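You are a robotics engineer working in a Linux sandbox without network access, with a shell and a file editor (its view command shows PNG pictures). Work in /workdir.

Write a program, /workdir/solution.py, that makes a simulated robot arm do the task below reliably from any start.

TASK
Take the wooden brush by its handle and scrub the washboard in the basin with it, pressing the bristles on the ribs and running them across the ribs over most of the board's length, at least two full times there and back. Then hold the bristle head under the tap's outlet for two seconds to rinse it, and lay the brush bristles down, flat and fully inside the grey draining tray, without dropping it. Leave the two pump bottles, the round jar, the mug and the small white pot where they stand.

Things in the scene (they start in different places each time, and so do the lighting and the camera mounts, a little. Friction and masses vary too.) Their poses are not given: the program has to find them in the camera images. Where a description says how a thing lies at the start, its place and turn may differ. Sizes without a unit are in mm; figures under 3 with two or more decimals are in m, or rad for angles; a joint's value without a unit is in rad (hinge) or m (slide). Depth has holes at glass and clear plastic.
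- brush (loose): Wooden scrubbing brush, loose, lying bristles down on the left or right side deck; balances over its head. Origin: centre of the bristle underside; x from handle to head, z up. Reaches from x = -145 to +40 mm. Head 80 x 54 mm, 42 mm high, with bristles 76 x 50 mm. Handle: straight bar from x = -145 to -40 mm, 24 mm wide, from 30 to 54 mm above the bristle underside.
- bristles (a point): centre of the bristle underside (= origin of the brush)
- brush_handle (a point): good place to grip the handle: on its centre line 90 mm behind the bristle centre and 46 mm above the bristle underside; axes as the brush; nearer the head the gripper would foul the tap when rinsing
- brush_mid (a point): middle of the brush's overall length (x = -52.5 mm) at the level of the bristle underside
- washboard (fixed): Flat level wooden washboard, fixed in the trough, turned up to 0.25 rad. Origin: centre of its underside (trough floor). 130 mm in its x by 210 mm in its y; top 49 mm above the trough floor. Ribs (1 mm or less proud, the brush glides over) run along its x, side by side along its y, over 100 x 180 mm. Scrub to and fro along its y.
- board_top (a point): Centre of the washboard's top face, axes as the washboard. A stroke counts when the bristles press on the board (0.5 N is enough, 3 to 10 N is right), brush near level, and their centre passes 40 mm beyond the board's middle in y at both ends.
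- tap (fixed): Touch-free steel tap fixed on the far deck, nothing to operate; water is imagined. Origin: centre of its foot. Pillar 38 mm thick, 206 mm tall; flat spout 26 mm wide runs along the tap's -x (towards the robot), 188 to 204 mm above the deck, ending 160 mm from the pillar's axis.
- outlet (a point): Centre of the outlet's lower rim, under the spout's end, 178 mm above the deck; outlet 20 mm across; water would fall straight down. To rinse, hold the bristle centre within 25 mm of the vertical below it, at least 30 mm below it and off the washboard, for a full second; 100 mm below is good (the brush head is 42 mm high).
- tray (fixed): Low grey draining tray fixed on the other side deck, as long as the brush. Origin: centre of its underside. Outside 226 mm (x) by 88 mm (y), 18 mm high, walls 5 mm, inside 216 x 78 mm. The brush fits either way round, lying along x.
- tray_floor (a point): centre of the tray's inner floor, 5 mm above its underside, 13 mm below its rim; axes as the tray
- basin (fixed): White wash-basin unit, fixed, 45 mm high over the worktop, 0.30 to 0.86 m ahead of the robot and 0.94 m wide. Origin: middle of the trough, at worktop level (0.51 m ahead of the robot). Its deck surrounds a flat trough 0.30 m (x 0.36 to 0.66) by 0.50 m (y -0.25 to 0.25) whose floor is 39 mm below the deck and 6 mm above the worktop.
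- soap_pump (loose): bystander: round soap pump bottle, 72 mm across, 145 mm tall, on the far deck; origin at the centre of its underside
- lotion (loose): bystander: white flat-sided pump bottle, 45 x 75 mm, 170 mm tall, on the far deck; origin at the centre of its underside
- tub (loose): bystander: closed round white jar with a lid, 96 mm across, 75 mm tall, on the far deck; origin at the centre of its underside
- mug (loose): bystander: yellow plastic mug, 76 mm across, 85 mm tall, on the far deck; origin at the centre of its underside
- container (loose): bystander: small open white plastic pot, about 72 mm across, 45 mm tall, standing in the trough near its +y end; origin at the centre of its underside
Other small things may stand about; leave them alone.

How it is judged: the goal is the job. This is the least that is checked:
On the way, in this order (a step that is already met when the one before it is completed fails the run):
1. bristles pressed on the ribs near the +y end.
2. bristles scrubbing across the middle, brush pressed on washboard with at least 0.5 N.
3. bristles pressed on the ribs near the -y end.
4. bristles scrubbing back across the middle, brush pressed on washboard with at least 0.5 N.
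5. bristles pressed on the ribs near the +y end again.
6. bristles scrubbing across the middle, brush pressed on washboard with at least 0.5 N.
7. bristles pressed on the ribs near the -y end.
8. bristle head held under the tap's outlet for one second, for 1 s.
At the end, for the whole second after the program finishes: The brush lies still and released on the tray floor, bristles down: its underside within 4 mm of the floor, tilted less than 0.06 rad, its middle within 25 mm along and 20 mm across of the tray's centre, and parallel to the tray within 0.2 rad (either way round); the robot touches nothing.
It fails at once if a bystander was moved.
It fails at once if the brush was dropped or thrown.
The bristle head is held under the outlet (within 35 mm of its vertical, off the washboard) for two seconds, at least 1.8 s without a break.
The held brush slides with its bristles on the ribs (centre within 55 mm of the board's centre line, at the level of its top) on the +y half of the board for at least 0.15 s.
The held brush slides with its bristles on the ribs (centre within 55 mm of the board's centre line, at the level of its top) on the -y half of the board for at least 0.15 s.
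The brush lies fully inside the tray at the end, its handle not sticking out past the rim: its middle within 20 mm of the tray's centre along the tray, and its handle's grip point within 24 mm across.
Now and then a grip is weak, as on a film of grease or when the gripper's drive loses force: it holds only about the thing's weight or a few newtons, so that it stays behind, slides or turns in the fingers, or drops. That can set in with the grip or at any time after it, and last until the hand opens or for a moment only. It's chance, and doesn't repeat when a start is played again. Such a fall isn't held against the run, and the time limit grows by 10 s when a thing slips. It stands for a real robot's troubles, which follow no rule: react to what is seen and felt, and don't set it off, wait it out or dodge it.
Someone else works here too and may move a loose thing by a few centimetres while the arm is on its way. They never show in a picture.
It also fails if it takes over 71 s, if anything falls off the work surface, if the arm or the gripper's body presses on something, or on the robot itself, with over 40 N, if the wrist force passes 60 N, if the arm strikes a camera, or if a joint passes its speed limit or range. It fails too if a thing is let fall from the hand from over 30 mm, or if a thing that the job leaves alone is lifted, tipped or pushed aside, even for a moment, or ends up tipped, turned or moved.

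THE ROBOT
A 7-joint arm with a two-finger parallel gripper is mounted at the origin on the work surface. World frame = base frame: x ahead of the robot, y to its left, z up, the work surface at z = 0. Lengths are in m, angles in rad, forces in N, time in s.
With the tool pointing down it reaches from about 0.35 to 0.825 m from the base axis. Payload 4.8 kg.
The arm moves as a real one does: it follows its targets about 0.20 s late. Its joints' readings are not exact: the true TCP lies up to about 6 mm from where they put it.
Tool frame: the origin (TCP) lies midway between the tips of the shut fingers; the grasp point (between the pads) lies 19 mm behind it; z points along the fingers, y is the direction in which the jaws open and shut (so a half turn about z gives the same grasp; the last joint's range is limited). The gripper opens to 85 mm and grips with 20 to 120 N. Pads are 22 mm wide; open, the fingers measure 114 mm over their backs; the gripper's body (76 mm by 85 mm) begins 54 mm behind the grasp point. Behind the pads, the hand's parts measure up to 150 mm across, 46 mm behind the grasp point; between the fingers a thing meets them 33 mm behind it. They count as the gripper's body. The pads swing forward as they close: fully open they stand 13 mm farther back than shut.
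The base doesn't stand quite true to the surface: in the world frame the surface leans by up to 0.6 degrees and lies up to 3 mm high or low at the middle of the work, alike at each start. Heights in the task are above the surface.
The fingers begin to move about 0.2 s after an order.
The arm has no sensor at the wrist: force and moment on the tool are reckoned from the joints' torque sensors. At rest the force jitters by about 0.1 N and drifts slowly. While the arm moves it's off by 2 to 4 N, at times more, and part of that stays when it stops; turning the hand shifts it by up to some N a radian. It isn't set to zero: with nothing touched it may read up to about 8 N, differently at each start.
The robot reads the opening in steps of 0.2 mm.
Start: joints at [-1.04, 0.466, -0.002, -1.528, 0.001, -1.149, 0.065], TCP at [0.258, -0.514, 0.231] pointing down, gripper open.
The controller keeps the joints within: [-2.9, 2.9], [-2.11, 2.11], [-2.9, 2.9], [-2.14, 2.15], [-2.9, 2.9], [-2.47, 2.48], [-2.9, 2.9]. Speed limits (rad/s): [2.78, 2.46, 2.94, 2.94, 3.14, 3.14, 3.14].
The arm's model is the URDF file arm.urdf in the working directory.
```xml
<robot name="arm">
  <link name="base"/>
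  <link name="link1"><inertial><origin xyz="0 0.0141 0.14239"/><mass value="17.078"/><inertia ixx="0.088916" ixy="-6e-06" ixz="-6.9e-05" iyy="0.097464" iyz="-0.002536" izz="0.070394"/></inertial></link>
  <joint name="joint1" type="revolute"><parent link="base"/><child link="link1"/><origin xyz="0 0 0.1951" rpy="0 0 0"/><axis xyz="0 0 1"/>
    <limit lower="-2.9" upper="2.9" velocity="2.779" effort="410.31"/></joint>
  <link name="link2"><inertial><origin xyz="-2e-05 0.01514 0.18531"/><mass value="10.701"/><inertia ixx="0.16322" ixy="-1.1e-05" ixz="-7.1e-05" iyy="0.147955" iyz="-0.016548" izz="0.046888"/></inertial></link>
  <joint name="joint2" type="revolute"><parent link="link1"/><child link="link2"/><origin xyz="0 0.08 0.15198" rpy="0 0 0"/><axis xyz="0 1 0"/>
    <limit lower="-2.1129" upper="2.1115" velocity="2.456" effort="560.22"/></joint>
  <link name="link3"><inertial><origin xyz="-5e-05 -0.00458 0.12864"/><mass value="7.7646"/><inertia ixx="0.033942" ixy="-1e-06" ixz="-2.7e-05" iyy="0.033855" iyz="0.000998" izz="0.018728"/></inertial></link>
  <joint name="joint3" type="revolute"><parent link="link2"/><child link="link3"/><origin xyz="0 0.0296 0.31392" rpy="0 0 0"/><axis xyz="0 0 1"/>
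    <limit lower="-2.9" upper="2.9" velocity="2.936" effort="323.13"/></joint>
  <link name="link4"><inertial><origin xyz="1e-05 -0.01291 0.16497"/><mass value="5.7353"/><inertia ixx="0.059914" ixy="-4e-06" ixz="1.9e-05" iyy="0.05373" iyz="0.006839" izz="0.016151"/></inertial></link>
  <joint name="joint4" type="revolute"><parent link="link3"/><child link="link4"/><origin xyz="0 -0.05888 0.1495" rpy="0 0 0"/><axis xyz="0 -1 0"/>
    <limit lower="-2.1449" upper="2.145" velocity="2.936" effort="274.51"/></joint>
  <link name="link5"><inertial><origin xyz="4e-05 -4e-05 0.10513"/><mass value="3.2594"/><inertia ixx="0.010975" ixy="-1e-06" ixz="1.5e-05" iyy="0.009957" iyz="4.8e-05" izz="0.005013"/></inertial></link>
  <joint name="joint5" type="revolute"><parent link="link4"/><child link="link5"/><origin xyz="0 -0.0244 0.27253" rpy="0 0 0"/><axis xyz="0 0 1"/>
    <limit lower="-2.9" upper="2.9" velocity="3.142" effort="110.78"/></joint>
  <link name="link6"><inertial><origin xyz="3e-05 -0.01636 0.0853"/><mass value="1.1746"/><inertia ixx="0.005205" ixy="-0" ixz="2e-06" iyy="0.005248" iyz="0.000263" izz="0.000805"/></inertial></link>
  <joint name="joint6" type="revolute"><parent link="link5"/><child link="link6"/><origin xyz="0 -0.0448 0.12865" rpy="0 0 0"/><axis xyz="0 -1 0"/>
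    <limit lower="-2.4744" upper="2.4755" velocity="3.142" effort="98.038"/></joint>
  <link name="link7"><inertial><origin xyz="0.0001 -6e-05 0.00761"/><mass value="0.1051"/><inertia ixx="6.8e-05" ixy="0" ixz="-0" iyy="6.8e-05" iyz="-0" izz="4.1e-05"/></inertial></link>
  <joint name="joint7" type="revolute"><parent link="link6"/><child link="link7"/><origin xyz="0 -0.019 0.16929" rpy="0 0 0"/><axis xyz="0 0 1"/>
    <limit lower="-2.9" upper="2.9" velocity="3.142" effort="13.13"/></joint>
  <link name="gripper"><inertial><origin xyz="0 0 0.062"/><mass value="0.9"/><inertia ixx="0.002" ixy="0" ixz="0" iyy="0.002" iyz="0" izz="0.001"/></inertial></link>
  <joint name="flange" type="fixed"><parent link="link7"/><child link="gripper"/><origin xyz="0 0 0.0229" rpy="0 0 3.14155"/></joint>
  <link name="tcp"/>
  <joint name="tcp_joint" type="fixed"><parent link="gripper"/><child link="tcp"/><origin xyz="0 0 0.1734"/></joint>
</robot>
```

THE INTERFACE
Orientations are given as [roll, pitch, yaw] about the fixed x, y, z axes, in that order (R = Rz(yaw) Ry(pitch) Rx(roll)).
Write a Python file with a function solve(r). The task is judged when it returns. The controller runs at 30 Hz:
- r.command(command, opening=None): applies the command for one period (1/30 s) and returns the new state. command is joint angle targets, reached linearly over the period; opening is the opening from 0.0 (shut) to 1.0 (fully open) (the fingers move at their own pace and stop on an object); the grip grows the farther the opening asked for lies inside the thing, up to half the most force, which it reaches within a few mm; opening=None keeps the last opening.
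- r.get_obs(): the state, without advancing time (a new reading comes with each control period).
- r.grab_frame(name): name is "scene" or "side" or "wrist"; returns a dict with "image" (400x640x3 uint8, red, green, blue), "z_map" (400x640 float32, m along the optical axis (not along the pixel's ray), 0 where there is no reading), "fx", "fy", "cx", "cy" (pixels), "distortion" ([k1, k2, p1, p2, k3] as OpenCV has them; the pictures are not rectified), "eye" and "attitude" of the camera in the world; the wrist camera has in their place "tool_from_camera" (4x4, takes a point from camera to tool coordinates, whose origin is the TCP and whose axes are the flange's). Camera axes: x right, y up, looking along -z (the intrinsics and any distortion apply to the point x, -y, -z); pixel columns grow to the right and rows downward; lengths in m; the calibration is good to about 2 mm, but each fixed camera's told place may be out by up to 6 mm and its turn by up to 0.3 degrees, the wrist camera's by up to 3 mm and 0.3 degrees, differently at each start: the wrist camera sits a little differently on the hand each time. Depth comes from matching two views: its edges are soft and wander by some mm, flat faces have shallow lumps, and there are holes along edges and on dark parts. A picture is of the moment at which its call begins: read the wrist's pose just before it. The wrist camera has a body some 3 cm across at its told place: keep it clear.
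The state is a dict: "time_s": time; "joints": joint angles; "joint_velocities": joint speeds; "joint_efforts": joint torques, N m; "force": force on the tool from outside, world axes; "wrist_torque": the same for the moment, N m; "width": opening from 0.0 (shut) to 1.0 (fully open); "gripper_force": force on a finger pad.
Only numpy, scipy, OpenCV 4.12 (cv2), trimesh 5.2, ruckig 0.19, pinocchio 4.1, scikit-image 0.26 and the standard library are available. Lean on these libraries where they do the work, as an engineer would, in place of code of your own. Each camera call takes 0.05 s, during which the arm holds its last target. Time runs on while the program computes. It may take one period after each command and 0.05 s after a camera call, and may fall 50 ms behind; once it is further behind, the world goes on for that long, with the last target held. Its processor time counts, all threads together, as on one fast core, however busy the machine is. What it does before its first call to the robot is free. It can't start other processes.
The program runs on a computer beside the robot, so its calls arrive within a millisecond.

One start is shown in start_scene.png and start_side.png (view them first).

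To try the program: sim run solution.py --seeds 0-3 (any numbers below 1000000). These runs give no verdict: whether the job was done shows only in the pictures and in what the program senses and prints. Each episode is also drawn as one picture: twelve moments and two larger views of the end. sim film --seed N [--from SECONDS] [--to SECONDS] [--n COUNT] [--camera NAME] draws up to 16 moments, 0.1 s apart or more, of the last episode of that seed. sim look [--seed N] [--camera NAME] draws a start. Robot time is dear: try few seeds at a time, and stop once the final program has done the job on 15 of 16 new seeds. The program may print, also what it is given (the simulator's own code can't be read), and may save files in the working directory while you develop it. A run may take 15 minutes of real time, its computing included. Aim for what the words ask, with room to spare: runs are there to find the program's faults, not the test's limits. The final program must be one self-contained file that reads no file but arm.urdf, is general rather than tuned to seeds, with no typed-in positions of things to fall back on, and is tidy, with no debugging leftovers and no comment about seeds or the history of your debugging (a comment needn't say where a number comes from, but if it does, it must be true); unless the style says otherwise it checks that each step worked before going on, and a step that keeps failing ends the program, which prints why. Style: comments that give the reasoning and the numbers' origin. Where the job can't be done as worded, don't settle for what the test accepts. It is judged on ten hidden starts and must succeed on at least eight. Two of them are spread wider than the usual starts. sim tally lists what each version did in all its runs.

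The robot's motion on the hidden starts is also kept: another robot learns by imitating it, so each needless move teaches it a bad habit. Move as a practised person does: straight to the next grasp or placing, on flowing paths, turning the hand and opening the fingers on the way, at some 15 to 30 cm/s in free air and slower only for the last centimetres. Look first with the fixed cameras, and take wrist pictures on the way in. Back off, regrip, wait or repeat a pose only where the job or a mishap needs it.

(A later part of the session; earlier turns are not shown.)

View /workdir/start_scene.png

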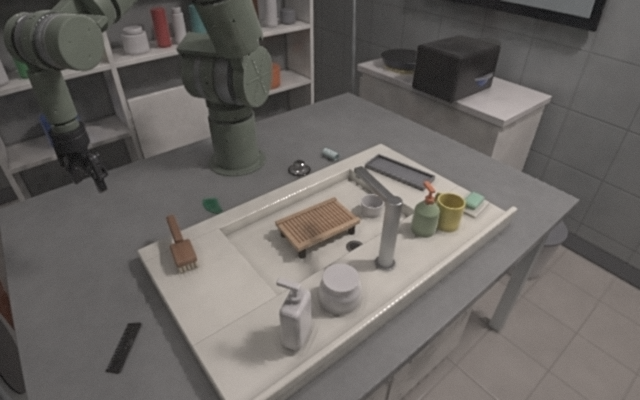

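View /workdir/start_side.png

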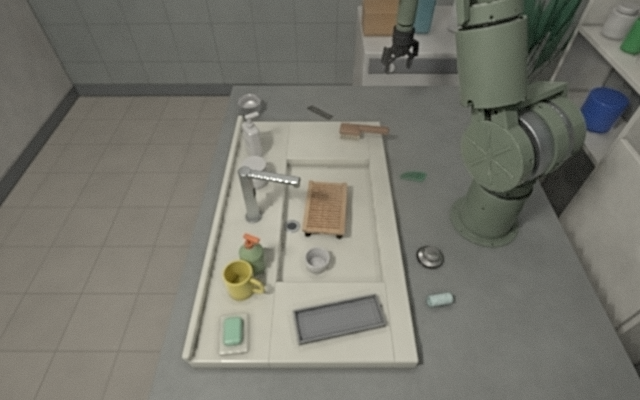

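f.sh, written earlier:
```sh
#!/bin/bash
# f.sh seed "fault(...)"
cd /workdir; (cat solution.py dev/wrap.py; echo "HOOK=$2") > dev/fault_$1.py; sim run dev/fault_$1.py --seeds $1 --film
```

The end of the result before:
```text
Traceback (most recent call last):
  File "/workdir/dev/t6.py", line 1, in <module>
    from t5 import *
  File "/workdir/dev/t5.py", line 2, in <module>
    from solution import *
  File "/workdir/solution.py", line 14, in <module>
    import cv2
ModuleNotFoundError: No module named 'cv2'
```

```bash
cd /workdir; OMP_NUM_THREADS=1 python dev/t6.py
```

```text
data/run_15229809.pkl held mean [-0.0912  0.0013  0.0455 -0.1055] std [0.0029 0.0011 0.0003 0.0111] ms 22 59
      [ 0.4847 -0.3773  0.0447  0.      0.     -0.2575]
      [ 0.4731 -0.3566  0.0452  0.      0.     -0.2591]
      [ 0.474  -0.3559  0.046   0.      0.     -0.2515]
data/run_15232915.pkl held mean [-0.0918  0.0019  0.0463 -0.105 ] std [0.0019 0.0012 0.0002 0.0091] ms 22 54
      [ 0.5101 -0.3991  0.044   0.      0.     -0.1529]
      [ 0.5276 -0.4085  0.0445  0.      0.     -0.1627]
      [ 0.5279 -0.4079  0.0441  0.      0.     -0.16  ]
data/run_15563497.pkl held mean [-0.0916  0.0019  0.0463 -0.1025] std [0.0023 0.0011 0.0002 0.0107] ms 27 55
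      [ 0.5085 -0.3992  0.0443  0.      0.     -0.1601]
      [ 0.5276 -0.4105  0.0445  0.      0.     -0.1807]
      [ 0.5285 -0.4115  0.0438  0.      0.     -0.1702]
data/run_15566305.pkl held mean [-0.0933  0.0016  0.0444 -0.1062] std [0.0037 0.001  0.0003 0.0091] ms 23 53
      [ 0.4852 -0.3773  0.0447  0.      0.     -0.2582]
      [ 0.4741 -0.3562  0.0452  0.      0.     -0.2535]
      [ 0.473  -0.3561  0.046   0.      0.     -0.2555]
      [ 0.4739 -0.3566  0.0458  0.      0.     -0.2459]
      [ 0.4732 -0.3563  0.0458  0.      0.     -0.2488]
      [ 0.4721 -0.3552  0.0456  0.      0.     -0.261 ]
      [ 0.473  -0.3536  0.0459  0.      0.     -0.2458]
data/run_15655683.pkl held mean [-0.0906  0.0013  0.0461 -0.1063] std [0.0022 0.0012 0.0005 0.0492] ms 19 48
      [ 0.6115  0.3504  0.0456  0.     -0.      0.0089]
      [ 0.6135  0.3513  0.0445  0.     -0.      0.0132]
      [ 0.6128  0.3513  0.0442  0.     -0.      0.017 ]
```

```bash
cd /workdir; cat > dev/t7.py <<'E'
from t5 import *
import solution
j,vs,log=setup('data/run_15566305.pkl');ls=solution.least_squares
def spy(*a,**k):
    r=ls(*a,**k);n=(len(r.fun)-4)//2;print('  ',r.nfev,r.status,r.x,'cost %.3g'%r.cost,np.mean(abs(r.fun[:n])<.003));return r
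solution.least_squares=spy;ims=[]
for t,v in vs[-9:-5]:
    j.held=inv(j.grip);t0=time.process_time();p=v.points(2,True);t1=time.process_time();h=j.see_held(v);print(t,t1-t0,time.process_time()-t1)
    l=apply(inv(v.hand@h),j.loose_wood(p));e=brush_distance(l);im=np.zeros((400,800,3),np.uint8)
    col=cv2.applyColorMap((np.clip(e/.008+.5,0,1)*255).astype(np.uint8)[:,None],cv2.COLORMAP_JET)[:,0]
    for q,c in zip(l,col):
        cv2.circle(im,(int(550+q[0]*5000),int(200+q[1]*5000)),2,c.tolist(),-1)
    cv2.rectangle(im,(350,65),(750,335),(255,255,255));cv2.rectangle(im,(0,140),(350,260),(255,255,255));ims.append(im)
cv2.imwrite('pics/e.png',np.vstack([np.hstack(ims[:2]),np.hstack(ims[2:])]))
E
OMP_NUM_THREADS=1 python dev/t7.py
```

View /workdir/pics/e.png

```text
   7 2 [ 0.0082 -0.0024  0.0017 -0.0016] cost 0.00377 0.8074324324324325
   11 2 [ 0.0066 -0.0023  0.0175 -0.0366] cost 0.00377 0.8074324324324325
   14 2 [0.0142 0.0002 0.0654 0.0667] cost 0.00209 0.5912162162162162
   8 2 [-0.0022  0.0016  0.0152 -0.0146] cost 0.00248 0.39864864864864863
   17 2 [-0.0041  0.0002  0.0731  0.1143] cost 0.0021 0.4155405405405405
15.4 0.003908830999999946 0.046403658000000014
   8 2 [ 0.0048 -0.0003  0.0016 -0.0014] cost 0.00297 0.8576388888888888
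   10 2 [ 0.0033 -0.0003  0.0163 -0.0364] cost 0.00298 0.8576388888888888
   20 0 [ 0.016  -0.0044  0.0709  0.0532] cost 0.00207 0.5486111111111112
   9 2 [-0.0021  0.001   0.0155 -0.0124] cost 0.00219 0.3993055555555556
   12 2 [ 0.0062 -0.0022  0.0744  0.0258] cost 0.00281 0.3229166666666667
15.75 0.004082352000000067 0.047879848
   7 2 [ 0.0081 -0.0011  0.0015 -0.002 ] cost 0.00314 0.8263888888888888
   10 2 [ 0.0055 -0.0005  0.017  -0.0368] cost 0.00315 0.8506944444444444
   20 0 [ 0.015  -0.0017  0.0696  0.0571] cost 0.00217 0.5555555555555556
   12 2 [0.0029 0.0004 0.0319 0.0267] cost 0.00177 0.7361111111111112
   16 2 [-0.0134  0.0019  0.081   0.0259] cost 0.00214 0.5798611111111112
16.1 0.004208092000000052 0.052980240999999983
   7 2 [ 0.0059 -0.002   0.0015 -0.0018] cost 0.00336 0.8536585365853658
   10 2 [ 0.0045 -0.0018  0.0166 -0.0368] cost 0.00336 0.8536585365853658
   19 2 [ 0.0153 -0.0029  0.0698  0.0566] cost 0.00205 0.5644599303135889
   12 2 [-0.0029  0.0026  0.0154 -0.0145] cost 0.00227 0.40069686411149824
   17 2 [-0.0136 -0.0033  0.0821  0.0231] cost 0.00203 0.5818815331010453
16.45 0.004193121999999994 0.051512779000000064
```

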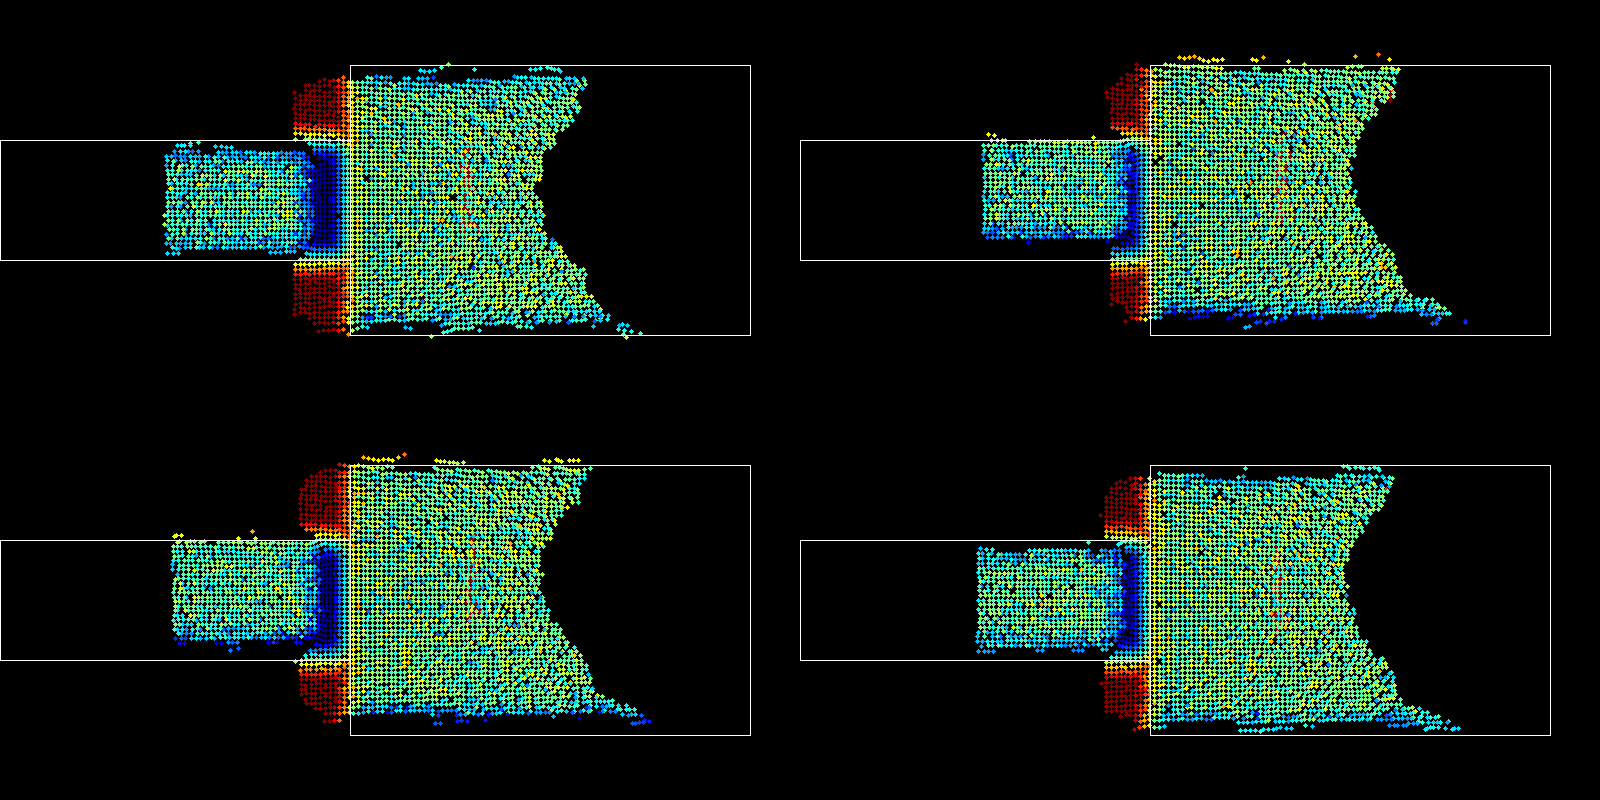

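```bash
cd /workdir; PYTHONPATH=dev python - <<'E'
from ed import Ed
with Ed() as e:
    e.rep('''        """Of the wood points, those that are not the board's; a brush on it is 20 mm higher."""
        local = apply(inv(self.board), points)
        return points[(box_distance(local[:, :2], BOARD_SIZE / 2) > 0.014) | (local[:, 2] > 0.014)]
''','''        """Wood points less the board's, the soap's orange pump and reflections in the spout."""
        x, y, z = apply(inv(self.board), points).T
        off_board = (box_distance(np.c_[x, y], BOARD_SIZE / 2) > 0.014) | (z > 0.014)
        return points[off_board & (z + BOARD_TOP_H < OUTLET_H - 0.012)]
''')
    e.rep('''less the board's, the soap's orange pump and reflections in the spout."""''','''less those of the board and the reflections in the steel spout."""''')
E
OMP_NUM_THREADS=1 python dev/t6.py | grep held
cat > dev/t8.py <<'E'
from t5 import *
ims=[]
for fn in sys.argv[1:]:
    j,vs,log=setup(fn);M=pickle.load(open(fn,'rb'))[2];te=[m[1] for m in M if m[0]=='/rinse'][-1]
    t,v=[x for x in vs if x[0]<te][-1];j.held=inv(j.grip);B=v.hand@j.see_held(v)
    z=v.depth.copy();p=apply(inv(B),v.points(1));s=p[(p[:,2]>.10)&(p[:,2]<.14)&(p[:,0]>-.04)&(abs(p[:,1])<.05)]
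    if len(s)>30:
        tip=np.percentile(s[:,0],1);print(fn,len(s),'spout tip in brush frame x %.4f (want -0.010) y %.4f top z %.4f'%(tip,np.median(s[s[:,0]<tip+.012,1]),np.median(s[:,2])))
    else:print(fn,'no spout',len(s))
    ims.append(cv2.resize(v.rgb[...,::-1],None,fx=.75,fy=.75))
while len(ims)%4:ims.append(ims[0]*0)
cv2.imwrite('pics/w.png',np.vstack([np.hstack(ims[i:i+4]) for i in range(0,len(ims),4)]))
E
python dev/t8.py data/run_155*.pkl data/run_156*.pkl
```

View /workdir/pics/w.png

```text
data/run_15229809.pkl held mean [-0.0892  0.0013  0.0457 -0.1035] std [0.0005 0.0009 0.0001 0.0116] ms 12 17
data/run_15232915.pkl held mean [-0.0904  0.0021  0.0464 -0.1035] std [0.0004 0.0013 0.0001 0.0091] ms 11 20
data/run_15563497.pkl held mean [-0.0889  0.0029  0.0465 -0.1018] std [0.0005 0.0013 0.0001 0.011 ] ms 10 16
data/run_15566305.pkl held mean [-0.0894  0.002   0.0448 -0.1024] std [0.0005 0.0011 0.0001 0.0105] ms 11 17
data/run_15655683.pkl held mean [-0.0897  0.0015  0.0462 -0.1059] std [0.0015 0.0012 0.0005 0.0493] ms 9 15
data/run_15563497.pkl 6234 spout tip in brush frame x -0.0094 (want -0.010) y 0.0023 top z 0.1167
data/run_15566305.pkl 4687 spout tip in brush frame x -0.0087 (want -0.010) y 0.0001 top z 0.1178
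data/run_15655683.pkl 2374 spout tip in brush frame x -0.0048 (want -0.010) y 0.0009 top z 0.1129
```

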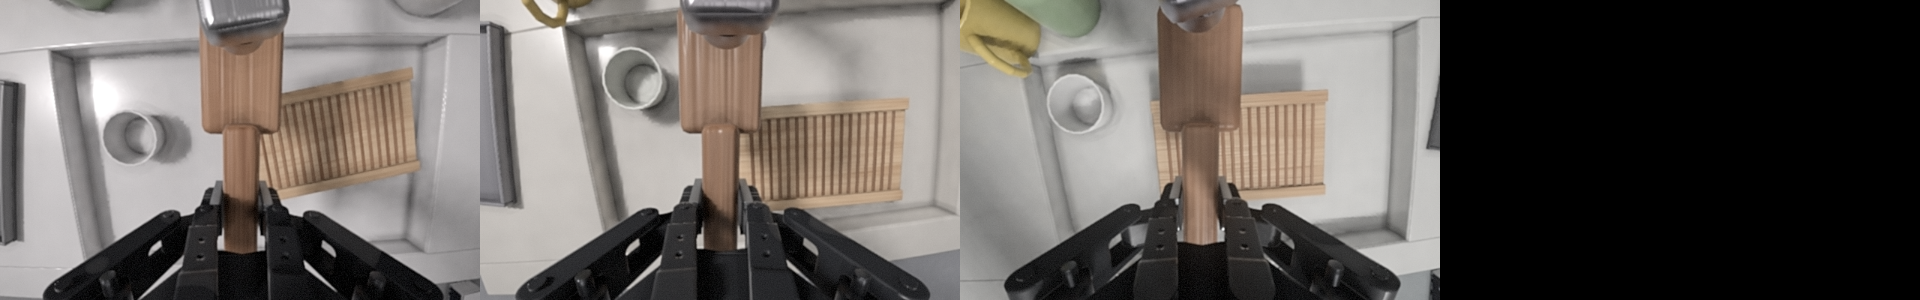

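```bash
cd /workdir; PYTHONPATH=dev python - <<'E'
from ed import Ed
with Ed() as e:
    e.rep('''        return len(head) > 20 and len(handle) > 8 and np.all(np.ptp(head[:, :2], axis=0) > 0.034)''','''        return len(head) > 20 and len(handle) > 8 and np.ptp(head[:, 1]) > 0.034''')
E
dev/f.sh 5 "fault('rinse',1.5,1.5,True)" & dev/f.sh 6 "fault('scrub',4.5,2,True)" & dev/f.sh 8 "fault('lay',0.3,3,False)" & wait
```

```text
seed 5: ran (20.61 s, 0.19 s of it while the program computed)
  peaks (forces smoothed over 0.04 s; joint_speed as a share of its limit): {'wrist_N': 7.6, 'joint_speed': 0.57}
  printed:
    14.7 FAULT
    15.8 s: the brush slipped in the fingers
    Stopped: the path leaves the arm's reach
    fixed brush [0.4109 0.3237 0.0446] 0.23 tray [ 0.578  -0.314   0.0468] 0.22 board [ 0.474  -0.014   0.0532] outlet [0.5609 0.0839]
    brush [0.4123 0.3276 0.0476] [ 0.     -0.      0.2731] lean -0.12
    board z 0.0566
    release: brush in tray frame [-0.0069  0.3857  0.102 ]
    5.9:-0.123 6.8:-0.123 13.7:-0.106 14.8:-0.109 15.1:-0.107 15.5:-0.104 15.8:-0.639 16.1:-0.884
    /workdir/data/run_15890284.pkl
    felt while stroking: pct [ 2.3  5.1  7.1  9.2 10.2] in 3-10: 0.97 strokes 3.9
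seed 5 drawn, picture: /workdir/pics/film_23_5.png
1 run
seed 6: ran (26.34 s, 0.24 s of it while the program computed)
  peaks (forces smoothed over 0.04 s; joint_speed as a share of its limit): {'wrist_N': 7.93, 'joint_speed': 0.26}
  printed:
    5.5 s: the grip gave way
    DONE 25.0
    fixed brush [0.4978 0.4091 0.0494] 0.02 tray [ 0.444  -0.302   0.0516] -0.08 board [ 0.498  -0.1     0.0573] outlet [0.6061 0.0998]
    brush [0.4969 0.4083 0.0503] [ 0.     -0.      0.0173] lean -0.12
    release: brush in tray frame [-0.0528  0.708   0.    ]
    brush [0.4967 0.4068 0.0502] [ 0.     -0.      0.0492] lean -0.12
    board z 0.0579
    release: brush in tray frame [0.0012 0.0003 0.0005]
    tray [ 0.4443 -0.3037  0.0523] -0.08  final [ 0.0047  0.0035 -0.0002] [ 0.     -0.      0.0055] True
    5.7:-0.130 8.6:-0.132 9.3:-0.129 10.1:-0.132 17.0:-0.103 18.2:-0.103 18.6:-0.104 18.9:-0.103 19.3:-0.104 19.6:-0.104 20.0:-0.103 20.3:-0.101 21.0:-0.107 21.8:-0.106 22.8:-0.106
    /workdir/data/run_15901084.pkl
    felt while stroking: pct [ 2.7  4.4  7.5  9.2 10.2] in 3-10: 0.99 strokes 3.9
seed 6 drawn, picture: /workdir/pics/film_21_6.png
1 run
seed 8: ran (28.93 s, 0.22 s of it while the program computed)
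  peaks (forces smoothed over 0.04 s; joint_speed as a share of its limit): {'wrist_N': 17.01, 'joint_speed': 0.41}; upsets: ['brush was moved 16 mm at 3.4 s']
  printed:
    17.4 FAULT
    17.7 s: the grip gave way
    DONE 27.6
    fixed brush [0.5767 0.2957 0.0439] -0.07 tray [ 0.512  -0.364   0.0495] -0.06 board [ 0.534  -0.078   0.0546] outlet [0.6033 0.0729]
    brush [0.5934 0.32   0.0469] [ 0.     0.    -0.034] lean -0.12
    board z 0.0557
    release: brush in tray frame [-0.0293  0.3645  0.095 ]
    tray [ 0.5207 -0.3601  0.0495] -0.06  final [-0.1569  0.3718 -0.0354] [-0.0005  0.0835 -0.0058] False
    brush [0.4381 0.0145 0.0115] [-0.0112  0.0837 -0.0531] lean -0.12
    release: brush in tray frame [-0.0005 -0.0018 -0.0018]
    tray [ 0.518  -0.3667  0.0491] -0.06  final [ 0.0042 -0.      0.    ] [ 0.      0.     -0.0072] True
    5.9:-0.131 7.0:-0.130 14.0:-0.117 15.0:-0.116 15.4:-0.115 15.7:-0.114 16.1:-0.112 16.4:-0.111 16.8:-0.115 17.1:-0.114 17.9:-0.122 23.0:-0.122 24.2:-0.123 25.2:-0.120
    /workdir/data/run_15907092.pkl
    felt while stroking: pct [4.9 5.6 7.3 8.7 9.5] in 3-10: 1.00 strokes 3.9
seed 8 drawn, picture: /workdir/pics/film_22_8.png
1 run
```

```bash
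cd /workdir; python dev/t5.py data/run_15890284.pkl 15.4 30; python - <<'E'
import pickle,numpy as np
np.set_printoptions(precision=2,suppress=True)
for fn,a,b in(('15890284',15.5,30),('15907092',17.4,19.5)):
  log,fr,M=pickle.load(open('data/run_%s.pkl'%fn,'rb'))
  for q,op,o in log[::3]:
    if a<o['time_s']<b:print('%.2f op %.1f w %.1f g %.1f'%(o['time_s'],op*85,o['width']*85,o['gripper_force']),q)
  print([m[:2] for m in M if 'stroke' not in m[0]])
E
```

View /workdir/pics/w.png

View /workdir/pics/film_23_5.png

```text
15.46 (array([-0.0911,  0.0038,  0.0459]), array([-0.    , -0.1043,  0.    ]))
15.81 (array([-0.0891,  0.0015,  0.0463]), array([-0.    , -0.6402,  0.    ]))
16.06 (array([-0.0886,  0.0041,  0.047 ]), array([-0.    , -0.8837,  0.    ]))
17.77 None
18.82 None
15.57 op 23.8 w 23.7 g 60.0 [ 0.78  0.67 -0.81 -1.77  0.66 -0.86 -0.55]
15.68 op 23.8 w 23.7 g 60.0 [ 0.78  0.67 -0.81 -1.77  0.66 -0.86 -0.55]
15.78 op 23.8 w 23.7 g 60.0 [ 0.78  0.67 -0.81 -1.77  0.66 -0.86 -0.55]
15.93 op 23.9 w 23.9 g 60.0 [ 0.78  0.67 -0.81 -1.77  0.65 -0.86 -0.55]
16.02 op 23.9 w 23.9 g 60.0 [ 0.78  0.66 -0.81 -1.77  0.65 -0.86 -0.55]
16.18 op 23.9 w 23.9 g 60.0 [ 0.78  0.66 -0.81 -1.77  0.65 -0.86 -0.54]
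16.27 op 23.9 w 23.9 g 60.0 [ 0.78  0.66 -0.81 -1.77  0.65 -0.86 -0.54]
16.38 op 23.9 w 23.9 g 60.0 [ 0.78  0.65 -0.81 -1.77  0.64 -0.86 -0.53]
16.48 op 23.9 w 23.9 g 60.0 [ 0.78  0.64 -0.81 -1.76  0.63 -0.87 -0.52]
16.57 op 23.9 w 23.9 g 60.0 [ 0.78  0.63 -0.81 -1.76  0.61 -0.88 -0.51]
16.68 op 23.9 w 23.9 g 60.0 [ 0.79  0.62 -0.81 -1.77  0.6  -0.88 -0.5 ]
16.77 op 23.9 w 23.9 g 60.0 [ 0.79  0.6  -0.81 -1.78  0.58 -0.87 -0.49]
16.88 op 23.8 w 23.9 g 60.0 [ 0.8   0.58 -0.81 -1.8   0.57 -0.87 -0.49]
16.98 op 11.8 w 23.9 g 60.0 [ 0.8   0.57 -0.81 -1.82  0.56 -0.86 -0.48]
17.07 op 0.0 w 23.9 g 60.0 [ 0.81  0.57 -0.81 -1.84  0.57 -0.85 -0.49]
17.18 op 52.0 w 12.9 g 0.0 [ 0.81  0.55 -0.81 -1.82  0.54 -0.86 -0.48]
17.27 op 52.0 w 0.8 g 0.0 [ 0.81  0.56 -0.81 -1.83  0.56 -0.85 -0.48]
17.38 op 52.0 w 3.5 g 0.0 [ 0.81  0.56 -0.81 -1.83  0.56 -0.85 -0.48]
17.48 op 52.0 w 18.2 g 0.0 [ 0.81  0.56 -0.81 -1.84  0.56 -0.85 -0.48]
17.57 op 52.0 w 33.1 g 0.0 [ 0.81  0.56 -0.81 -1.84  0.56 -0.85 -0.48]
17.68 op 52.0 w 48.0 g 0.0 [ 0.81  0.56 -0.81 -1.84  0.56 -0.85 -0.48]
17.77 op 52.0 w 52.0 g 0.0 [ 0.81  0.56 -0.81 -1.84  0.56 -0.85 -0.48]
17.93 op 52.0 w 52.0 g 0.0 [ 0.81  0.55 -0.81 -1.84  0.56 -0.85 -0.48]
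18.02 op 52.0 w 52.0 g 0.0 [ 0.81  0.55 -0.81 -1.84  0.55 -0.85 -0.48]
18.12 op 52.0 w 52.0 g 0.0 [ 0.82  0.54 -0.81 -1.84  0.54 -0.86 -0.47]
18.23 op 52.0 w 52.0 g 0.0 [ 0.82  0.54 -0.81 -1.83  0.53 -0.87 -0.46]
18.32 op 52.0 w 52.0 g 0.0 [ 0.82  0.53 -0.81 -1.83  0.51 -0.88 -0.44]
18.43 op 52.0 w 52.0 g 0.0 [ 0.82  0.52 -0.81 -1.82  0.5  -0.88 -0.43]
18.52 op 52.0 w 52.0 g 0.0 [ 0.83  0.52 -0.81 -1.82  0.5  -0.88 -0.43]
18.62 op 52.0 w 52.0 g 0.0 [ 0.83  0.51 -0.81 -1.82  0.5  -0.89 -0.43]
18.73 op 52.0 w 52.0 g 0.0 [ 0.83  0.51 -0.81 -1.82  0.5  -0.89 -0.43]
18.82 op 52.0 w 52.0 g 0.0 [ 0.83  0.51 -0.81 -1.82  0.5  -0.89 -0.43]
18.98 op 52.0 w 52.0 g 0.0 [ 0.83  0.53 -0.82 -1.84  0.52 -0.87 -0.43]
19.07 op 52.0 w 52.0 g 0.0 [ 0.84  0.54 -0.84 -1.85  0.56 -0.84 -0.47]
19.18 op 52.0 w 52.0 g 0.0 [ 0.87  0.58 -0.88 -1.87  0.68 -0.76 -0.55]
19.27 op 52.0 w 52.0 g 0.0 [ 0.89  0.64 -0.95 -1.9   0.9  -0.69 -0.72]
[('survey', 0.0), ('/survey', 0.0), ('pick', 0.0), ('/pick', 5.3417), ('scrub', 5.3417), ('measure_board', 6.7917), ('/measure_board', 6.7917), ('/scrub', 13.2083), ('rinse', 13.2083), ('/rinse', 15.8083), ('recover', 15.8083), ('put_down', 16.0583), ('/put_down', 17.1417), ('release', 17.1417), ('/release', 17.575), ('search', 17.775), ('/search', 18.825), ('/recover', 18.825), ('pick', 18.825), ('/pick', 19.3083)]
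17.50 op 23.6 w 22.9 g 60.3 [ 0.22  0.37 -0.04 -1.93 -0.03 -0.72  0.32]
17.60 op 23.6 w 22.9 g 60.3 [ 0.16  0.37 -0.04 -1.94 -0.02 -0.71  0.25]
17.70 op 23.6 w 23.6 g 14.1 [ 0.13  0.38 -0.04 -1.9  -0.02 -0.74  0.21]
17.80 op 23.6 w 23.6 g 13.8 [ 0.13  0.37 -0.04 -1.92 -0.02 -0.73  0.21]
17.95 op 23.7 w 23.7 g 13.3 [ 0.13  0.37 -0.04 -1.92 -0.02 -0.73  0.21]
18.05 op 23.7 w 23.7 g 11.6 [ 0.13  0.36 -0.04 -1.92 -0.02 -0.73  0.21]
18.15 op 23.7 w 23.7 g 10.9 [ 0.13  0.36 -0.04 -1.92 -0.02 -0.73  0.21]
18.25 op 23.8 w 23.7 g 9.1 [ 0.14  0.35 -0.04 -1.92 -0.02 -0.74  0.22]
18.35 op 23.8 w 23.7 g 7.4 [ 0.14  0.35 -0.04 -1.91 -0.02 -0.75  0.22]
18.45 op 23.8 w 23.7 g 5.9 [ 0.14  0.34 -0.04 -1.92 -0.02 -0.76  0.23]
18.55 op 23.9 w 23.7 g 4.4 [ 0.15  0.32 -0.04 -1.94 -0.03 -0.77  0.24]
18.65 op 23.9 w 23.9 g 2.5 [ 0.15  0.3  -0.04 -1.96 -0.03 -0.76  0.26]
18.75 op 23.9 w 23.9 g 0.8 [ 0.15  0.28 -0.04 -1.99 -0.03 -0.75  0.27]
18.85 op 23.8 w 23.9 g 1.7 [ 0.16  0.28 -0.04 -2.02 -0.03 -0.74  0.29]
18.95 op 23.8 w 23.9 g 5.4 [ 0.17  0.28 -0.06 -2.04 -0.02 -0.72  0.29]
19.05 op 52.0 w 23.9 g 15.3 [ 0.19  0.25 -0.07 -2.01 -0.03 -0.74  0.3 ]
19.15 op 52.0 w 23.9 g 2.3 [ 0.19  0.27 -0.07 -2.02 -0.02 -0.72  0.3 ]
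19.25 op 52.0 w 27.4 g 0.0 [ 0.19  0.27 -0.07 -2.03 -0.02 -0.72  0.3 ]
19.35 op 52.0 w 42.0 g 0.0 [ 0.19  0.27 -0.07 -2.03 -0.02 -0.72  0.3 ]
19.45 op 52.0 w 52.0 g 0.0 [ 0.19  0.26 -0.07 -2.03 -0.02 -0.73  0.3 ]
[('survey', 0.0), ('/survey', 0.0), ('pick', 0.0), ('/pick', 5.3333), ('scrub', 5.3333), ('measure_board', 6.95), ('/measure_board', 6.95), ('/scrub', 13.4667), ('rinse', 13.4667), ('/rinse', 17.1167), ('lay', 17.1167), ('/lay', 17.6667), ('recover', 17.6667), ('put_down', 17.8667), ('/put_down', 19.0167), ('release', 19.0167), ('/release', 19.2833), ('search', 19.2833), ('/search', 20.2833), ('lies_in_tray', 20.3333), ('/lies_in_tray', 20.3333), ('/recover', 20.3333), ('pick', 20.3333), ('/pick', 22.4667), ('lay', 22.4667), ('release', 26.4833), ('/release', 26.7833), ('lies_in_tray', 27.5833), ('/lies_in_tray', 27.5833), ('/lay', 27.5833)]
```

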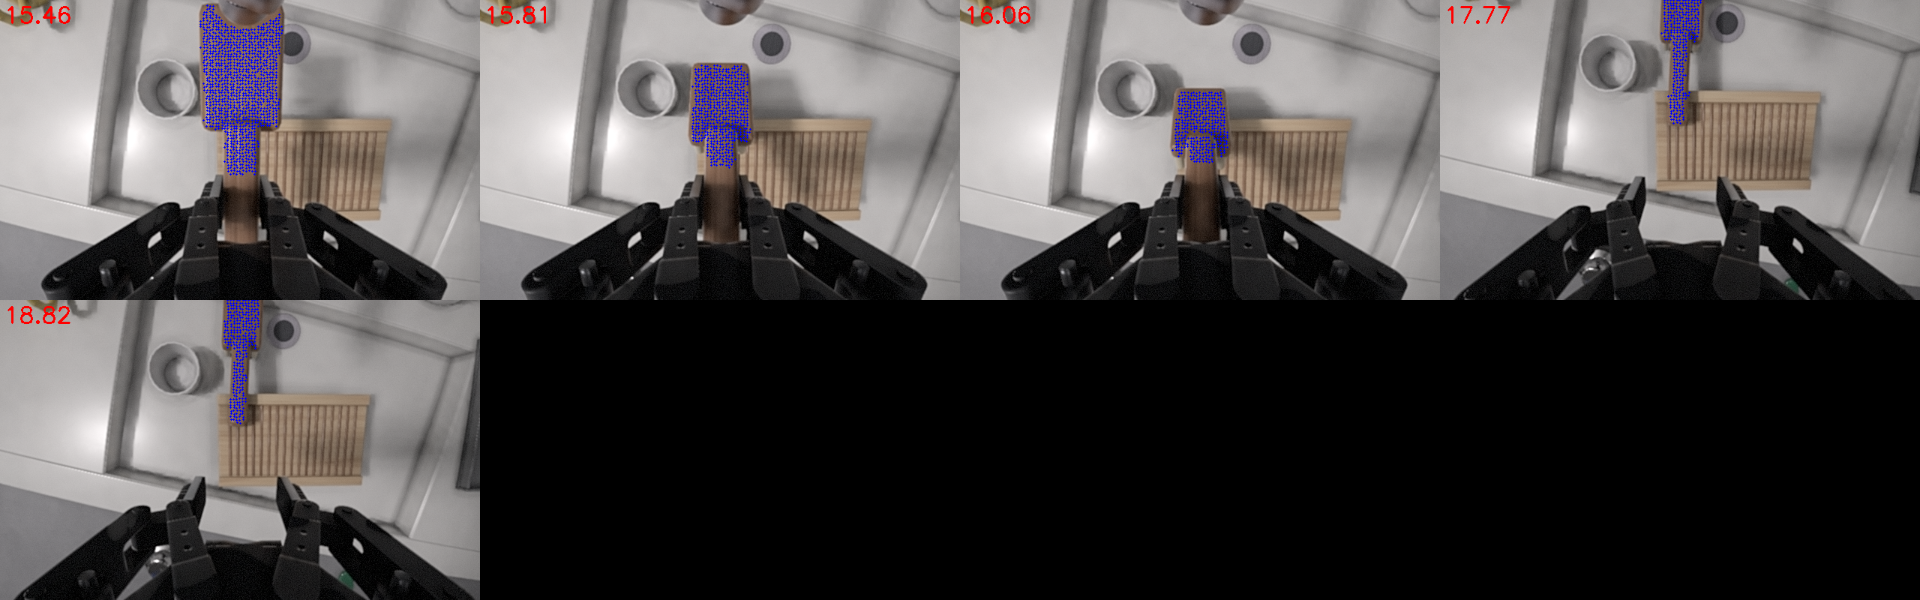

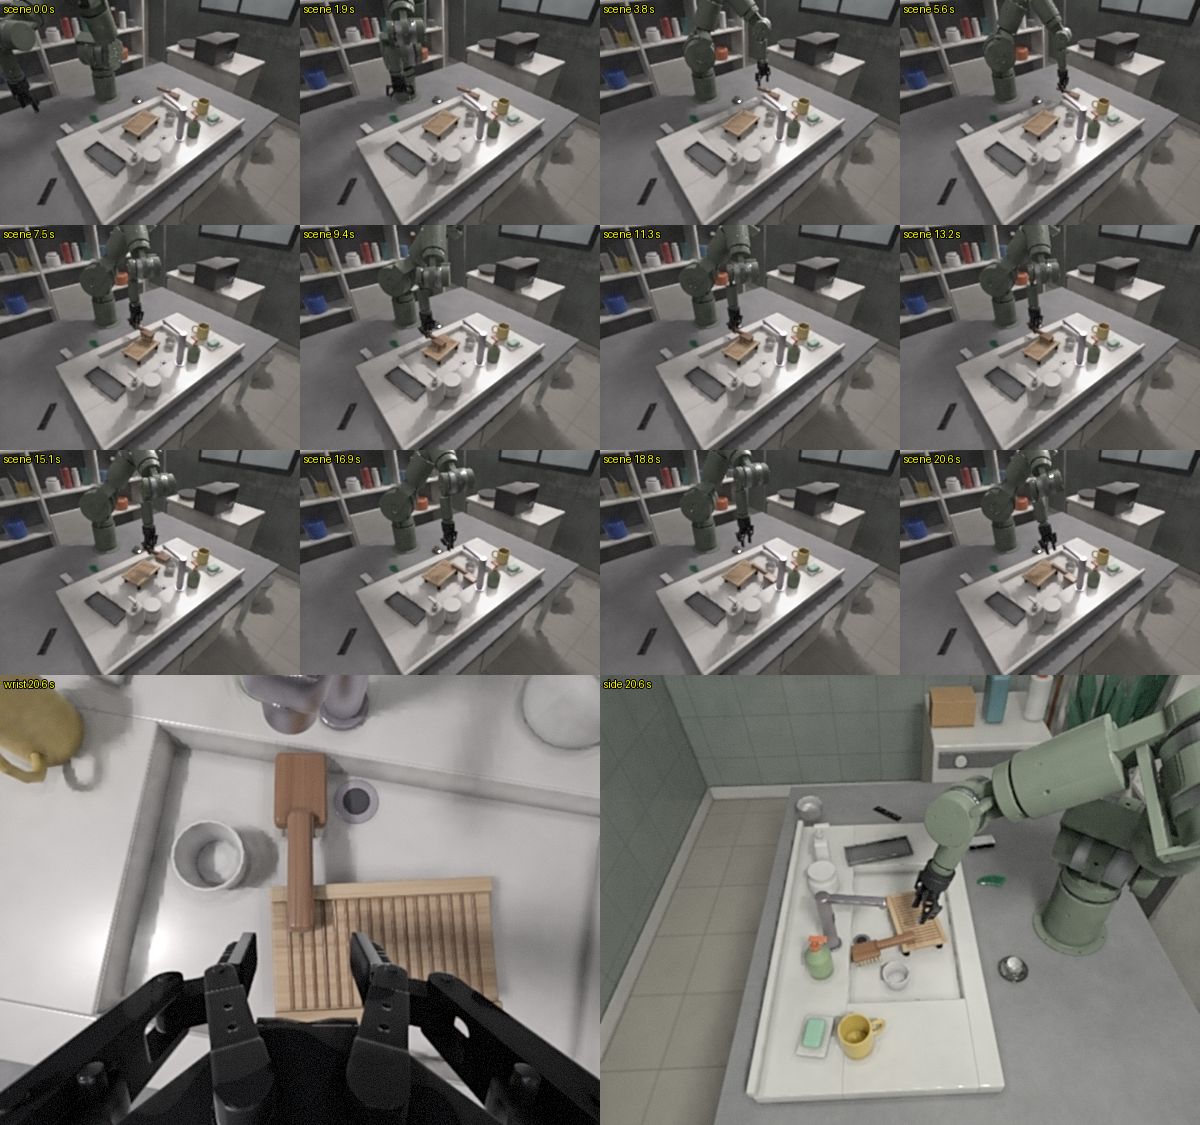

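```bash
cd /workdir; PYTHONPATH=dev python - <<'E'
from ed import Ed
with Ed() as e:
    e.between("def swivel_needed","class ServoLead",'''def swivel_needed(place):
    """Joint 3's angle that keeps the elbow in its range and the wrist from going straight.

    From the URDF: shoulder 0.347 m up, wrist 0.347 m above the pads, and at least 0.435 m between
    them with the elbow at 2.1 rad. Turning joint 3 back lets the wrist come 0.10 to 0.13 m per
    radian nearer. A hand leaning back 0.5 rad would be in line with an unswivelled forearm.
    """
    wrist = apply(pose(place[:3], place[3:6]), [0, 0, 0.347]) - [0, 0, 0.347]
    nearest = np.sqrt(max(0.435 ** 2 - wrist[2] ** 2, 0)) + 0.012
    for_elbow, for_wrist = (np.hypot(*wrist[:2]) - nearest) / 0.10, 2.5 * (place[4] + 0.2)
    return np.clip(min(for_elbow, for_wrist), -1.4, 0.0)


''')
    e.rep('''        if (np.any(abs(joints) > self.model.upperPositionLimit - 0.01)
                or np.any(abs(joints - self.target) > 0.9 * DT * self.model.velocityLimit)):
            raise Failure("the path leaves the arm's reach")
''','''        if np.linalg.norm(error) > 1e-3 or np.any(abs(joints) > self.model.upperPositionLimit - 0.01):
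            raise Failure("the path leaves the arm's reach")
''')
    e.rep('''        self.path.now += DT
        last, self.target = self.target, self.joints_for(self.path.at(self.path.now))
''','''        last, joints = self.target, self.joints_for(self.path.at(self.path.now + DT))
        # The path's clock slows down where a joint would pass half of its speed limit.
        haste = max(1.0, np.max(abs(joints - last) / (0.5 * DT * self.model.velocityLimit)))
        self.path.now += DT / haste
        self.target = self.joints_for(self.path.at(self.path.now)) if haste > 1 else joints
''')
    e.rep("(0.0, 0.2, 0.4, 0.6, 0.8)","np.arange(0, 0.8, 0.15)")
    e.rep("- back, -0.6, 0.3)","- back, -MAX_LEAN, 0.3)")
    e.rep("np.linspace(0.12, 0.48, 13), np.linspace(-0.004, -0.016, 13)","np.linspace(0.12, MAX_LEAN, 13),\n                                      np.linspace(-0.004, -0.016, 13)")
    e.rep("TAP_ROOM, BYSTANDER_ROOM =","MAX_LEAN = 0.48                     # of the hand towards the base; more folds the arm too tightly\nTAP_ROOM, BYSTANDER_ROOM =")
    e.rep("+ 0.01 * back + 0.2 * abs(along)","+ 0.02 * back + 0.15 * abs(along)")
    e.rep('''            if held is not None and not self.rinsed:
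''','''            if held is not None and np.linalg.norm((self.brush - self.in_tray())[:2, 3]) > 0.03:
''')
E
cat > dev/t9.py <<'E'
import sys;sys.path.insert(0,'.')
from solution import *
import pickle
from multiprocessing import Pool
np.set_printoptions(precision=3,suppress=True,linewidth=170)
o0=pickle.load(open('data/cap_00.pkl','rb'))['obs']
class Stub:
    def __init__(s):s.o=dict(o0);s.Q=[]
    def get_obs(s):return s.o
    def command(s,q,o):s.o=dict(s.o,joints=q,time_s=s.o['time_s']+DT);s.Q.append(q);return s.o
def one(i):
    g=np.random.default_rng(i);U=g.uniform;r=Stub();j=Job(r);a=j.arm;j.deck=np.array([0,0,.045]);side=g.choice([-1,1])
    j.board=j.on_deck(U(.44,.59),U(-.13,.03),U(-.27,.27),.01);j.brush=j.on_deck(U(.38,.64),side*U(.28,.44),U(-.5,.5),0)
    j.tray=j.on_deck(U(.42,.63),-side*U(.29,.42),U(-.4,.4),.005);tap=j.on_deck(U(.69,.79),U(-.13,.13),U(-.35,.35),0);j.outlet=tap@pose((-.15,0,0))
    sp=np.stack(np.meshgrid(np.linspace(-.16,0,20),[-.013,0,.013],(.178,.188,.204)),-1).reshape(-1,3);j.spout=cKDTree(apply(tap,sp)),TAP_ROOM;j.bystanders=cKDTree([[2,2,2.]]),.04
    j.plan_grip();j.check_hold=lambda:None;st='pick'
    try:
        h=j.grasp_pose();j.travel(raised(h,.07));a.path.add(h,NEAR_SPEED);a.run();j.held=inv(h)@j.brush;st='scrub'
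        ends=[j.hand_for(j.on_board(y,0)) for y in(STROKE_END,0,-STROKE_END)];sw=min(swivel_needed(np.r_[e[:3,3],rpy_of(e)]) for e in ends)
        j.take_to(j.on_board(STROKE_END,.055),sw);a.path.add(ends[0],NEAR_SPEED);a.run()
        for d in np.diff(STROKE_END*np.cos(np.linspace(0,2*np.pi,70))):a.step(d*j.board[:3,1])
        st='rinse';j.take_to(j.on_deck(*j.outlet[:2,3],(rpy_of(j.board)[2]+rpy_of(j.tray)[2])/2,CARRY_H));a.run();st='lay'
        j.take_to(raised(j.in_tray(),.06));a.path.add(j.hand_for(j.in_tray()),.17);a.run();st='ok'
    except Failure:pass
    Q=np.array(r.Q);H=np.array([a.tool_at(q).homogeneous@inv(HAND_TO_TOOL) for q in Q])
    cl=.1-j.crowding(H,HAND_BALLS,[(j.spout[0],.1)]).max()
    return st,np.array([i,rpy_of(j.grip)[1],Q[:,2].min(),Q[:,3].min(),abs(Q[:,5]).min(),abs(Q[:,6]).max(),(abs(np.diff(Q,axis=0))*30/a.model.velocityLimit).max(),cl,*j.board[:2,3],*j.outlet[:2,3],*j.brush[:2,3]])
with Pool(4) as p:O=p.map(one,range(400))
R=np.array([o[1] for o in O]);print('i lean q3 q4 |q6| |q7| speed clear board outlet brush');print(np.percentile(R,[0,5,50,95,100],axis=0))
for s,x in O:
    if s!='ok' or x[7]<.012:print(s,x)
E
OMP_NUM_THREADS=1 python dev/t9.py
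```

```text
i lean q3 q4 |q6| |q7| speed clear board outlet brush
[[  0.     -0.48   -1.823  -2.131   0.394   0.308   0.206   0.005   0.44   -0.13    0.541  -0.176   0.38   -0.44 ]
 [ 19.95   -0.3    -1.04   -2.108   0.503   0.538   0.248   0.018   0.449  -0.119   0.548  -0.13    0.402  -0.426]
 [199.5    -0.12   -0.39   -2.062   0.609   1.1     0.34    0.035   0.52   -0.047   0.597  -0.004   0.523   0.291]
 [379.05   -0.12   -0.002  -2.016   0.715   1.623   0.5     0.037   0.579   0.022   0.639   0.131   0.627   0.425]
 [399.     -0.12   -0.002  -1.912   0.853   2.279   0.506   0.1     0.59    0.03    0.647   0.168   0.638   0.438]]
ok [12.    -0.12  -0.633 -2.101  0.658  1.599  0.401  0.005  0.582 -0.1    0.546  0.052  0.471  0.317]
pick [304.     -0.36   -0.293  -2.13    0.68    1.189   0.329   0.1     0.575  -0.069   0.568  -0.112   0.435   0.407]
pick [360.     -0.42   -0.521  -2.131   0.579   0.763   0.405   0.083   0.573   0.013   0.554  -0.003   0.498   0.321]
```

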